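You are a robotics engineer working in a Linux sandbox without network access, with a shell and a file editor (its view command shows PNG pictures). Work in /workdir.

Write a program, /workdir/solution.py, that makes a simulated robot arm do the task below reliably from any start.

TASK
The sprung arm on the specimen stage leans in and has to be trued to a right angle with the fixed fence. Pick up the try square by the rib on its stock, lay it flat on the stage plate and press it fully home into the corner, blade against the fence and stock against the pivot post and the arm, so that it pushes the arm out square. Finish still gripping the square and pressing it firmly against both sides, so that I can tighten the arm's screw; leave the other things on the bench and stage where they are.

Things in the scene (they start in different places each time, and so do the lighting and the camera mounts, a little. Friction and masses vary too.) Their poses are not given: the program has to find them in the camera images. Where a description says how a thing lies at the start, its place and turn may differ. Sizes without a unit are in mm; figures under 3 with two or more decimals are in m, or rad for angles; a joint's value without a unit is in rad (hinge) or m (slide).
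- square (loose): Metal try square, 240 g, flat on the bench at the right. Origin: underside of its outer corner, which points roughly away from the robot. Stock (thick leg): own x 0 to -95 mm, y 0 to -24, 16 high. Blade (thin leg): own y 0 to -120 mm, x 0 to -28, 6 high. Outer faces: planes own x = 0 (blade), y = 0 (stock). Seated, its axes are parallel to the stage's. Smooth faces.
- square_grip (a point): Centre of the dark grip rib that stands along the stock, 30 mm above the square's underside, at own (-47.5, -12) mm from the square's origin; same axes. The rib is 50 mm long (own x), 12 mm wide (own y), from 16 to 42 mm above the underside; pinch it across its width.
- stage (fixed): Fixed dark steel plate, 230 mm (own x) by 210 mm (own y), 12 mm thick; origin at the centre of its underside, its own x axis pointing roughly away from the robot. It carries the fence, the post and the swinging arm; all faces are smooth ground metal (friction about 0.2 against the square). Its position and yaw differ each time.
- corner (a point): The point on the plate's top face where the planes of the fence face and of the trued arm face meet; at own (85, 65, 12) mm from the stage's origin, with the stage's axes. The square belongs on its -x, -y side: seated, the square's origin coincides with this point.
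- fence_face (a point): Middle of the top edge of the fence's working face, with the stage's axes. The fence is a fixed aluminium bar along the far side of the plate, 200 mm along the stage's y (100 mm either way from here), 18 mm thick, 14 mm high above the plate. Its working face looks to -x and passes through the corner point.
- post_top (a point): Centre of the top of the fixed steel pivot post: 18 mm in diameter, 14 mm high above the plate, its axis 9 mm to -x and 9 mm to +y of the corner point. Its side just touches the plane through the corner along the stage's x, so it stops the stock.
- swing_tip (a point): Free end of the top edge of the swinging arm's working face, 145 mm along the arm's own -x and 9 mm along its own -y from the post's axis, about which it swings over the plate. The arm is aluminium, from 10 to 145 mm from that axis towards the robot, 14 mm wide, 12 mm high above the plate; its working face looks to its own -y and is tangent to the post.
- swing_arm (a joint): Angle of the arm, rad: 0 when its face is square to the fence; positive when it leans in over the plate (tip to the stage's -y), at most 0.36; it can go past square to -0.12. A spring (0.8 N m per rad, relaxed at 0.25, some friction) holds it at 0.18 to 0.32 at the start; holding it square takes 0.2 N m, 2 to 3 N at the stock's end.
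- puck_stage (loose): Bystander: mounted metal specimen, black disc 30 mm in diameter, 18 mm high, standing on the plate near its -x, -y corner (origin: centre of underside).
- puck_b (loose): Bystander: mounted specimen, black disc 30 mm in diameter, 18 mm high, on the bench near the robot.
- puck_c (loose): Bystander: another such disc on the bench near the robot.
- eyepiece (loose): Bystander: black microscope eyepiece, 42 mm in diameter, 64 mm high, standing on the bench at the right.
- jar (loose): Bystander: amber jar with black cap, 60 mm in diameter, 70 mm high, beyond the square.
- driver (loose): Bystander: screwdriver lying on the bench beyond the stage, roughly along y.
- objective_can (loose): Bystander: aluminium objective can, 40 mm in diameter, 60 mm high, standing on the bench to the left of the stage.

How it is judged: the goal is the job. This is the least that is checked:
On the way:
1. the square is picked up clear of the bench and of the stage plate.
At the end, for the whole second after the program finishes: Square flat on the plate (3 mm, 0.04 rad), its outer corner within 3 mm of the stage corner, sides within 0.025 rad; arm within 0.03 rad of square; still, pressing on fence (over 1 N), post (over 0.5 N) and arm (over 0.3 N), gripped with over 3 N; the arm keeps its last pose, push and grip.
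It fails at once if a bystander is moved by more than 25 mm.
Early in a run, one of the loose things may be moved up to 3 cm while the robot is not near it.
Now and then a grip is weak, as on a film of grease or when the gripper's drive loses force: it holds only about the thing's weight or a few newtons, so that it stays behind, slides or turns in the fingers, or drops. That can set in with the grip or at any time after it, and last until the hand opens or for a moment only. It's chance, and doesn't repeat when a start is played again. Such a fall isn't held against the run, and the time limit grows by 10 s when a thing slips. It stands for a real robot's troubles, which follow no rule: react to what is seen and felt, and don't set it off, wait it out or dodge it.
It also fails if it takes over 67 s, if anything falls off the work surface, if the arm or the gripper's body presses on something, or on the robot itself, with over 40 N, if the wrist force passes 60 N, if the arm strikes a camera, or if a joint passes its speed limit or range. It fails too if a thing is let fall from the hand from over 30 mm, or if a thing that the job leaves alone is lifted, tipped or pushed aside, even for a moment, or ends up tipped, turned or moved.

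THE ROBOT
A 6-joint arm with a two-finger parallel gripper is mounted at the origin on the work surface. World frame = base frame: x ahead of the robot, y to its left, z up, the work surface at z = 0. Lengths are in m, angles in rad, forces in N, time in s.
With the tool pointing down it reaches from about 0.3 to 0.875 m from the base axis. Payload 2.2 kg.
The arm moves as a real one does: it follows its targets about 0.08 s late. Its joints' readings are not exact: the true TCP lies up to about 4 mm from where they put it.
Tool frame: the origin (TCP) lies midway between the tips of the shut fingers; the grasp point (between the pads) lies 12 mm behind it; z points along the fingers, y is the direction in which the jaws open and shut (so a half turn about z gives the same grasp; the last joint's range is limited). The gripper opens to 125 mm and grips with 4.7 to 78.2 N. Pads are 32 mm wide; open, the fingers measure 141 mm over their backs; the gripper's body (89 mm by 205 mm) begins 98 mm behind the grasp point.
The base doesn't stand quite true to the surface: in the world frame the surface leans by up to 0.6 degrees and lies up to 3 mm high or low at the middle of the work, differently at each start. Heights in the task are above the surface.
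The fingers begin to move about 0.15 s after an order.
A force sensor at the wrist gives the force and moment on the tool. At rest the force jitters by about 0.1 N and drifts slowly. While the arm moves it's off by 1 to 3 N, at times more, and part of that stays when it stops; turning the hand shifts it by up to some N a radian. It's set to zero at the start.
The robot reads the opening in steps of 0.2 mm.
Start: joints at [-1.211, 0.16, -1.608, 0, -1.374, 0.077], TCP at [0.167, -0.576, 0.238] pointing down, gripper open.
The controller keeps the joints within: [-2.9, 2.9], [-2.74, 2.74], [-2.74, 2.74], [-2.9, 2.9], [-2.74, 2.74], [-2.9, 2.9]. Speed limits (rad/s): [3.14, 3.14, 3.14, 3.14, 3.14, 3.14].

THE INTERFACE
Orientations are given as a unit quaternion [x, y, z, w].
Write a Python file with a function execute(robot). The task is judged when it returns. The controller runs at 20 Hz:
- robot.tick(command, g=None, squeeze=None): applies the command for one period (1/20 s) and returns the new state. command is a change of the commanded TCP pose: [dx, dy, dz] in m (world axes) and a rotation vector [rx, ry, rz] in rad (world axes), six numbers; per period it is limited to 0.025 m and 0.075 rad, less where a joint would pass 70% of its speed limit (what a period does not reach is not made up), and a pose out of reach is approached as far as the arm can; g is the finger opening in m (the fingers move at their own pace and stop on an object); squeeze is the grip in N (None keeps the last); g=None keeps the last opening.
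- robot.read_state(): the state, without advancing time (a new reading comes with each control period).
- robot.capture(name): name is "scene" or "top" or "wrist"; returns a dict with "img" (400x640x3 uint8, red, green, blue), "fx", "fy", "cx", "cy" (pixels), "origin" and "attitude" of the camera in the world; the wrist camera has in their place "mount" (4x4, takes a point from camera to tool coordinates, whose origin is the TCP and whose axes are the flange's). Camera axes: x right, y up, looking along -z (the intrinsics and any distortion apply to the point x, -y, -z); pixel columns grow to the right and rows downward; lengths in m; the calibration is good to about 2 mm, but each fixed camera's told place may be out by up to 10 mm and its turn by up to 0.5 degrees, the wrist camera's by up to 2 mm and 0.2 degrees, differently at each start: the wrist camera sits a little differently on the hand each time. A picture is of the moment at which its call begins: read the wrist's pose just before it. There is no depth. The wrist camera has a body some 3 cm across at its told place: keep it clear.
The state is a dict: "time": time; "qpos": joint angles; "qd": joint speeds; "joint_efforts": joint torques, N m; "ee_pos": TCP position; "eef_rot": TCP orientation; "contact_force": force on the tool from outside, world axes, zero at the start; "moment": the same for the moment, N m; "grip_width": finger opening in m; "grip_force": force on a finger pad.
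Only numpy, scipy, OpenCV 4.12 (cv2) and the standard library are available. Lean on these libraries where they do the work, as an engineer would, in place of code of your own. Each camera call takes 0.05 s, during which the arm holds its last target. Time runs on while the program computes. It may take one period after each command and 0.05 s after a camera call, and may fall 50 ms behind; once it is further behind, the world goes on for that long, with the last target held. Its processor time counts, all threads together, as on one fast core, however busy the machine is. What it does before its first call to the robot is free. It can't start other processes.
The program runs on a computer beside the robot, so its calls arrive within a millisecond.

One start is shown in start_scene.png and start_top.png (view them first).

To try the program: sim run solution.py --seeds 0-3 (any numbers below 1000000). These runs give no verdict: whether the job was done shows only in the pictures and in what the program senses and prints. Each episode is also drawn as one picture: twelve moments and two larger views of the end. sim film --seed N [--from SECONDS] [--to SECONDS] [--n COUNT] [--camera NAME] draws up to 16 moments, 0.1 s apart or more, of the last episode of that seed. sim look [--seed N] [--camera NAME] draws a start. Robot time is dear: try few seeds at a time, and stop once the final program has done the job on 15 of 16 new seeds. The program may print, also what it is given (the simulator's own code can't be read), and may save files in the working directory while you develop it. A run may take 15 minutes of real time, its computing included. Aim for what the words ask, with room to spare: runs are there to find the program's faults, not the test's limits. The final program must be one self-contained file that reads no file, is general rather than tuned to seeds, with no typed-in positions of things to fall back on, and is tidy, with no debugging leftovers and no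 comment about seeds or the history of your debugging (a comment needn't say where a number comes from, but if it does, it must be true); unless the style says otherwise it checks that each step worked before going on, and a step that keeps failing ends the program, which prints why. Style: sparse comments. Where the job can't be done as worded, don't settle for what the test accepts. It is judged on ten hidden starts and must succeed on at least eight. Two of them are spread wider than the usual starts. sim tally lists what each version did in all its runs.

View /workdir/start_scene.png

View /workdir/start_top.png

```bash
cd /workdir; ls -la; sim --help; sim run --help; sim look --help; sim film --help; nproc; python3 -c "import cv2,scipy,numpy;print(cv2.__version__,scipy.__version__,numpy.__version__)"
```

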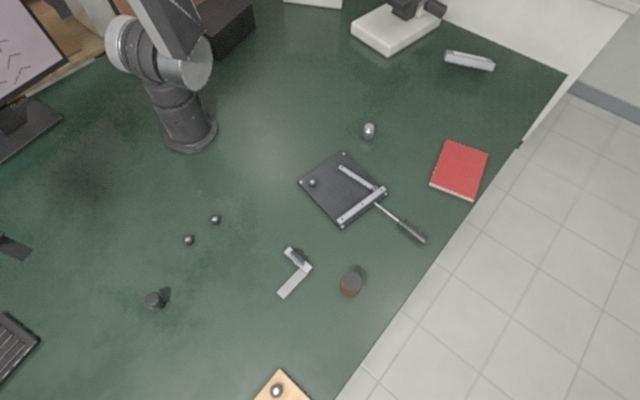

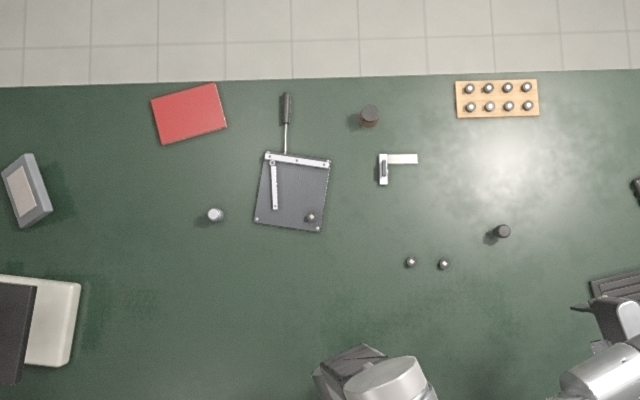

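```text
total 616
drwxr-xr-x  3 agent agent   4096 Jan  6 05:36 .
drwxr-xr-x 23 root  root    4096 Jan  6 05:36 ..
drwxr-xr-x  2 agent agent   4096 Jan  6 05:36 pics
-rw-r--r--  1 agent agent 308098 Jan  1  1970 start_scene.png
-rw-r--r--  1 agent agent 304300 Jan  1  1970 start_top.png
usage: sim [-h] {run,look,film,tally} ...

positional arguments:
  {run,look,film,tally}

options:
  -h, --help            show this help message and exit
usage: sim run [-h] [--seeds SEEDS] [--film] program

positional arguments:
  program

options:
  -h, --help     show this help message and exit
  --seeds SEEDS
  --film
usage: sim look [-h] [--seed SEED] [--camera CAMERA]

options:
  -h, --help       show this help message and exit
  --seed SEED
  --camera CAMERA
usage: sim film [-h] [--seed SEED] [--from START] [--to STOP] [--n N]
                [--camera CAMERA]

options:
  -h, --help       show this help message and exit
  --seed SEED
  --from START
  --to STOP
  --n N
  --camera CAMERA
4
4.12.0 1.16.1 2.3.5
```

```bash
cd /workdir; mkdir -p d; cat > probe.py <<'E'
import numpy as np, pickle, cv2
def execute(robot):
    s=robot.read_state(); print(s)
    out={}
    for n in ("scene","top","wrist"):
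        c=robot.capture(n); out[n]=c
        print(n,{k:v for k,v in c.items() if k!='img'})
    pickle.dump((s,out),open('/workdir/d/p0.pkl','wb'))
    cv2.imwrite('/workdir/d/w0.png',out['wrist']['img'][...,::-1])
E
sim run probe.py --seeds 0; for s in 1 2 3 4 5 6; do sim look --seed $s --camera top; done; ls pics d; sim tally
```

```text
seed 0: ran (1.45 s)
  peaks (forces smoothed over 0.04 s; joint_speed as a share of its limit): {'wrist_N': 0.18, 'joint_speed': 0.0}
  printed:
    {'time': 0.0, 'qpos': array([-1.21122632,  0.16011236, -1.6078687 ,  0.00248134, -1.37369176,
            0.07666849]), 'qd': array([ 0.00103656, -0.0005446 ,  0.00016226,  0.00015793, -0.00206047,
           -0.00015864]), 'joint_efforts': array([-9.53459813e-02, -4.38563728e+01,  3.39945766e+01, -1.88384061e+00,
           -1.08026093e-02,  1.09512253e-02]), 'ee_pos': array([ 0.16837102, -0.57576621,  0.23829449]), 'eef_rot': array([ 7.99585635e-01, -6.00550855e-01,  6.19940989e-04, -1.04760836e-03]), 'contact_force': array([0., 0., 0.]), 'moment': array([-7.48787655e-05, -1.05356815e-03,  6.37314332e-04]), 'grip_force': 0.0, 'grip_width': 0.12496000000000002}
    scene {'fx': 332.0083332428463, 'fy': 332.0083332428463, 'cx': 314.44890918516035, 'cy': 197.76986085609033, 'origin': array([ 0.87237323, -0.33910807,  0.97364512]), 'attitude': array([0.24425825, 0.08647586, 0.33008538, 0.90769129])}
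    top {'fx': 479.9591629944368, 'fy': 479.9591629944368, 'cx': 322.58693884369717, 'cy': 197.7078179256897, 'origin': array([0.39472665, 0.05277344, 1.48734725]), 'attitude': array([-0.03951441,  0.03660921,  0.7097551 , -0.70238599])}
    wrist {'fx': 285.6127967446942, 'fy': 285.6127967446942, 'cx': 317.777104109962, 'cy': 201.01381612797414, 'mount': array([[-4.86243423e-04,  9.67039119e-01,  2.54627388e-01,
             8.30007245e-02],
           [ 9.99999624e-01,  2.87561895e-04,  8.17506870e-04,
             2.30942449e-03],
           [ 7.17339989e-04,  2.54627690e-01, -9.67038895e-01,
            -2.05833864e-01],
           [ 0.00000000e+00,  0.00000000e+00,  0.00000000e+00,
             1.00000000e+00]])}
1 run
picture: /workdir/pics/look_1.png
picture: /workdir/pics/look_2.png
picture: /workdir/pics/look_3.png
picture: /workdir/pics/look_4.png
picture: /workdir/pics/look_5.png
picture: /workdir/pics/look_6.png
d:
p0.pkl
w0.png

pics:
look_1.png
look_2.png
look_3.png
look_4.png
look_5.png
look_6.png
version 1, probe.py: 1 runs, on seeds 0; peak wrist force 0 N, highest fall 0 mm, largest shift of a thing to be left alone 0 mm
The program as it stands hasn't run.
```

```bash
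cd /workdir; python3 -c "
import cv2,numpy as np
I=[cv2.imread(f'pics/look_{i}.png') for i in range(1,7)]
print(I[0].shape)
cv2.imwrite('d/m.png',np.vstack([np.hstack(I[i:i+2]) for i in (0,2,4)]))"
```

View /workdir/d/m.png

View /workdir/d/w0.png

```text
(400, 640, 3)
```

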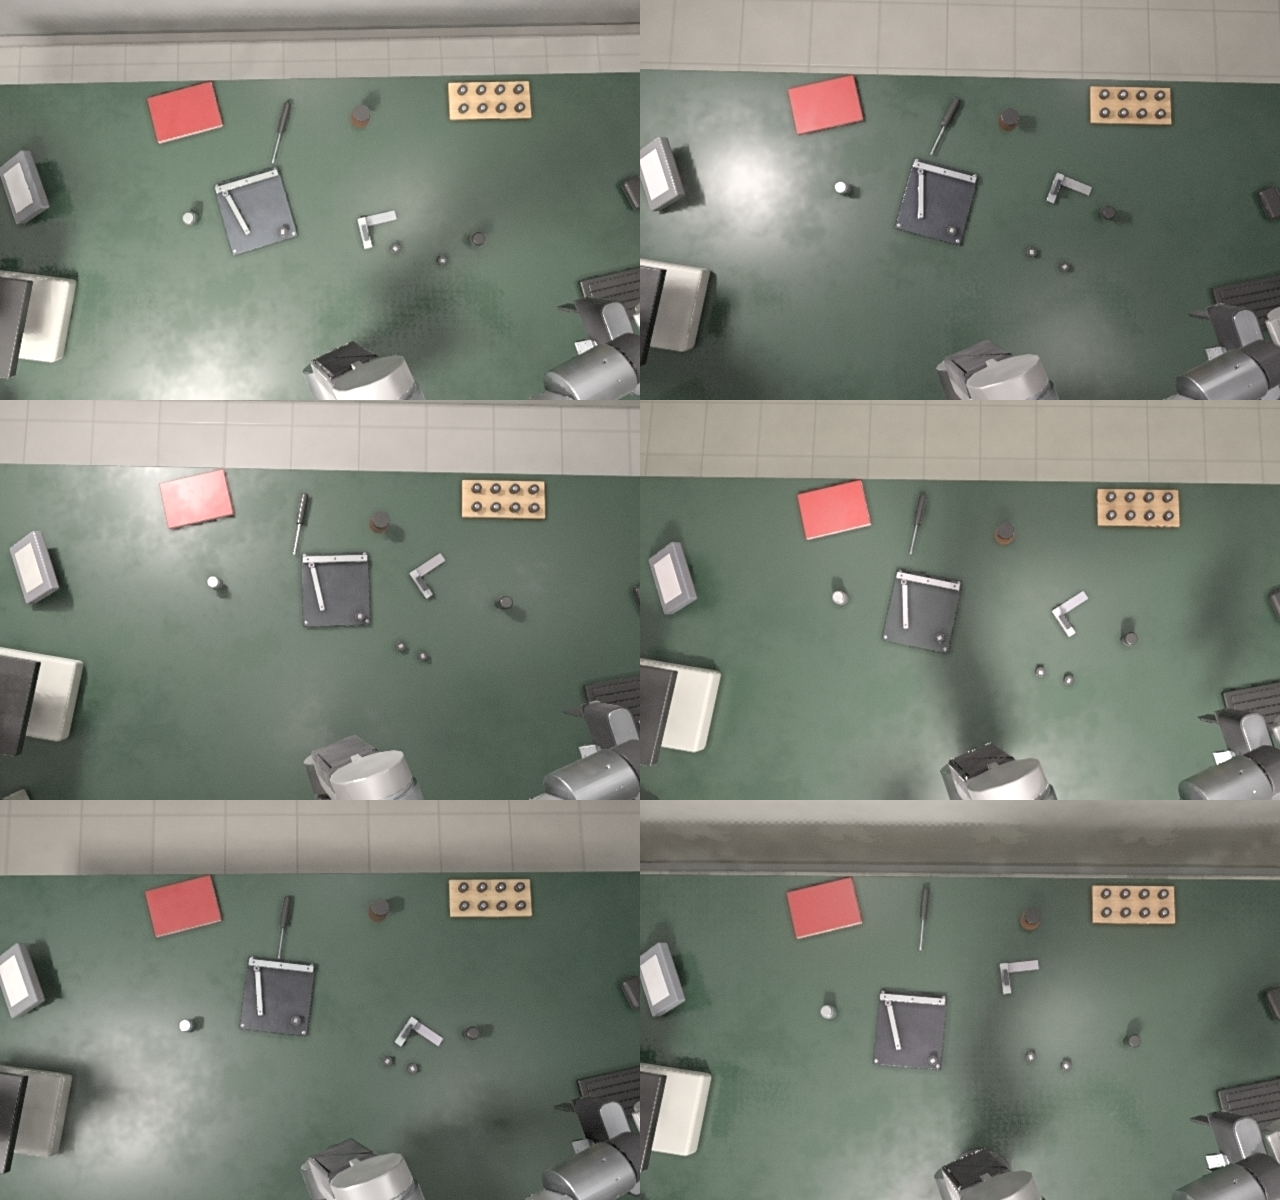

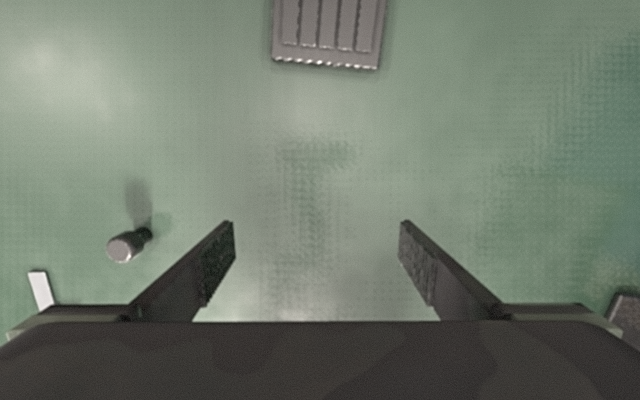

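```bash
cd /workdir; for s in $(seq 7 30); do sim look --seed $s --camera top >/dev/null; done; sim tally
cat > vis.py <<'E'
import cv2
import numpy as np
from scipy.spatial.transform import Rotation as Rot

def pose(p=(0, 0, 0), R=None):
    T = np.eye(4)
    T[:3, 3] = p
    if R is not None:
        T[:3, :3] = R
    return T

def rot_z(a):
    return Rot.from_rotvec([0, 0, a]).as_matrix()

def apply(T, P):
    return np.asarray(P) @ T[:3, :3].T + T[:3, 3]

class View:
    def __init__(self, shot, tool=None):
        self.img = shot["img"]
        self.f = np.array([shot["fx"], shot["fy"]])
        self.c = np.array([shot["cx"], shot["cy"]])
        if "mount" in shot:
            self.T = tool @ shot["mount"]
        else:
            self.T = pose(shot["origin"], Rot.from_quat(shot["attitude"]).as_matrix())
    def project(self, P):
        Q = (P - self.T[:3, 3]) @ self.T[:3, :3]
        return Q[..., :2] * [1, -1] / np.maximum(-Q[..., 2:], 1e-3) * self.f + self.c

def rect(x0,x1,y0,y1): return [(x0,y0),(x1,y0),(x1,y1),(x0,y1)]
SQ=[[(0,0),(-95,0),(-95,-24),(-28,-24),(-28,-120),(0,-120)]]
ST=[rect(-200,30,-170,40),rect(0,18,-165,35)]
def search(view, outlines, z, xr, yr, yaws, res=0.003):
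    xs,ys=np.arange(*xr,res),np.arange(*yr,res)
    X,Y=np.meshgrid(xs,ys)
    uv=view.project(np.dstack([X,Y,np.full_like(X,z)])).astype(np.float32)
    im=cv2.remap(view.img,uv,None,cv2.INTER_LINEAR,borderMode=cv2.BORDER_REPLICATE).astype(np.float32)
    im=cv2.GaussianBlur(im,(0,0),0.6)
    f=np.dstack([im.mean(2),3*(im[...,1]-(im[...,0]+im[...,2])/2)])
    gx=cv2.Sobel(f,-1,1,0)/8; gy=cv2.Sobel(f,-1,0,1)/8
    m=(gx*gx+gy*gy).sum(2)+6**2
    A=(gx*gx-gy*gy).sum(2)/m; B=(2*gx*gy).sum(2)/m
    best=[]
    for yaw in yaws:
        R=rot_z(yaw)[:2,:2]
        P,D=[],[]
        for o in outlines:
            o=np.array(o)/1000@R.T/res
            for a,b in zip(o,np.roll(o,-1,0)):
                n=int(np.linalg.norm(b-a))
                P.append(a+(b-a)*((np.arange(n)+.5)/n)[:,None]); D+= [np.arctan2(*(b-a)[::-1])]*n
        P=np.rint(np.vstack(P)).astype(int); D=np.array(D)
        lo=np.minimum(P.min(0),0); sz=np.maximum(P.max(0),0)-lo+1
        sc=0
        for F,w in ((A,-np.cos(2*D)),(B,-np.sin(2*D))):
            k=np.zeros(sz[::-1],np.float32); np.add.at(k,tuple((P-lo).T[::-1]),w/len(D))
            sc=sc+cv2.filter2D(F,-1,k,anchor=tuple(int(v) for v in -lo),borderType=cv2.BORDER_CONSTANT)
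        _,v,_,(i,j)=cv2.minMaxLoc(sc)
        best.append((v,xs[i],ys[j],yaw))
    return sorted(best,reverse=True)
E
cat > t1.py <<'E'
from vis import *
import pickle,time
s,o=pickle.load(open('d/p0.pkl','rb'))
T=[]
for i in range(0,31):
    sh=dict(o['top'])
    if i: sh['img']=cv2.imread(f'pics/look_{i}.png')[...,::-1].copy()
    v=View(sh); t=time.time()
    a=search(v,SQ,.01,(.2,.95),(-.65,.5),np.arange(-1.2,1.2,.06))
    b=search(v,ST,.018,(.2,.95),(-.4,.6),np.arange(-.8,.8,.04))
    far=lambda a:[c[0] for c in a if np.hypot(c[1]-a[0][1],c[2]-a[0][2])>.03][:1]
    print(i,np.round(a[0],3),np.round(far(a),2),np.round(b[0],3),np.round(far(b),2),round(time.time()-t,2))
    im=sh['img'][...,::-1].copy()
    for c,O,z in((a[0],SQ,.01),(b[0],ST,.018)):
        for q in O:
            P=apply(pose((c[1],c[2],z),rot_z(c[3])),np.c_[np.array(q)/1000,np.zeros(len(q))])
            cv2.polylines(im,[np.rint(v.project(P)).astype(np.int32)],True,(0,0,255))
    T.append(im[80:300,180:520])
cv2.imwrite('d/m.png',np.vstack([np.hstack(T[i:i+5]) for i in range(1,31,5)]))
E
python3 t1.py
```

View /workdir/d/m.png

```text
version 1, probe.py: 1 runs, on seeds 0; peak wrist force 0 N, highest fall 0 mm, largest shift of a thing to be left alone 0 mm
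The program as it stands hasn't run.
0 [ 0.857  0.56  -0.17   0.3  ] [0.56] [ 0.765  0.572  0.218 -0.28 ] [0.38] 0.72
1 [ 0.849  0.488 -0.047  0.24 ] [0.57] [0.782 0.584 0.35  0.28 ] [0.41] 0.71
2 [ 0.777  0.632 -0.236 -0.42 ] [0.6] [ 0.709  0.647  0.179 -0.28 ] [0.41] 0.71
3 [ 0.801  0.626 -0.209  0.6  ] [0.59] [0.728 0.668 0.086 0.   ] [0.35] 0.71
4 [ 0.831  0.509 -0.215  0.6  ] [0.6] [ 0.686  0.614  0.233 -0.2  ] [0.49] 0.69
5 [ 0.836  0.494 -0.212 -0.6  ] [0.57] [ 0.716  0.656  0.254 -0.12 ] [0.39] 0.7
6 [ 0.833  0.659 -0.056  0.12 ] [0.55] [ 0.707  0.548  0.278 -0.08 ] [0.42] 0.68
7 [ 0.805  0.647 -0.194  0.24 ] [0.6] [ 0.732  0.647  0.233 -0.2  ] [0.44] 0.68
8 [ 0.818  0.455 -0.197 -0.78 ] [0.56] [0.675 0.644 0.254 0.12 ] [0.31] 0.67
9 [ 0.851  0.677 -0.215 -0.54 ] [0.51] [0.709 0.692 0.182 0.16 ] [0.39] 0.68
10 [ 0.852  0.548 -0.161 -0.06 ] [0.45] [ 0.663  0.602  0.128 -0.24 ] [0.32] 0.7
11 [ 0.819  0.488 -0.311  0.9  ] [0.58] [ 0.715  0.566  0.233 -0.28 ] [0.48] 0.7
12 [ 0.824  0.575 -0.05   1.02 ] [0.6] [ 0.716  0.617  0.308 -0.2  ] [0.41] 0.71
13 [ 0.845  0.524 -0.137  0.84 ] [0.58] [ 0.697  0.605  0.254 -0.12 ] [0.43] 0.71
14 [ 0.831  0.668 -0.104 -0.18 ] [0.54] [0.73  0.689 0.278 0.2  ] [0.35] 0.7
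15 [ 0.831  0.614 -0.083  0.36 ] [0.58] [ 0.672  0.671  0.173 -0.28 ] [0.41] 0.7
16 [ 0.862  0.494 -0.065 -0.36 ] [0.58] [ 0.725  0.644  0.164 -0.08 ] [0.49] 0.67
17 [ 0.832  0.5   -0.272  0.12 ] [0.58] [ 0.727  0.647  0.17  -0.12 ] [0.39] 0.67
18 [ 0.849  0.548 -0.11   0.18 ] [0.52] [ 0.733  0.596  0.176 -0.28 ] [0.33] 0.67
19 [ 0.824  0.59  -0.245 -0.48 ] [0.59] [ 0.657  0.521  0.308 -0.28 ] [0.41] 0.69
20 [ 0.811  0.431 -0.212  0.3  ] [0.56] [0.679 0.641 0.137 0.   ] [0.27] 0.71
21 [ 0.834  0.596 -0.086  0.66 ] [0.57] [ 0.727  0.671  0.113 -0.24 ] [0.3] 0.7
22 [ 0.837  0.554 -0.092 -0.48 ] [0.57] [0.768 0.614 0.212 0.08 ] [0.35] 0.69
23 [ 0.842  0.593 -0.122  0.6  ] [0.56] [ 0.729  0.65   0.176 -0.24 ] [0.34] 0.68
24 [ 0.796  0.647 -0.158  0.12 ] [0.6] [ 0.728  0.644  0.275 -0.04 ] [0.45] 0.68
25 [ 0.866  0.521 -0.029 -0.6  ] [0.57] [ 0.649  0.641  0.275 -0.08 ] [0.41] 0.72
26 [ 0.767  0.647 -0.218 -0.12 ] [0.6] [0.733 0.674 0.248 0.08 ] [0.37] 0.7
27 [ 0.854  0.68  -0.122 -0.06 ] [0.52] [ 0.691  0.647  0.281 -0.12 ] [0.33] 0.69
28 [ 0.785  0.527 -0.206  0.24 ] [0.57] [ 0.687  0.602  0.155 -0.28 ] [0.48] 0.68
29 [ 0.866  0.596 -0.182 -0.54 ] [0.58] [ 0.802  0.644  0.122 -0.12 ] [0.39] 0.67
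30 [ 0.84   0.614 -0.215 -0.06 ] [0.56] [0.72  0.542 0.332 0.08 ] [0.41] 0.68
```

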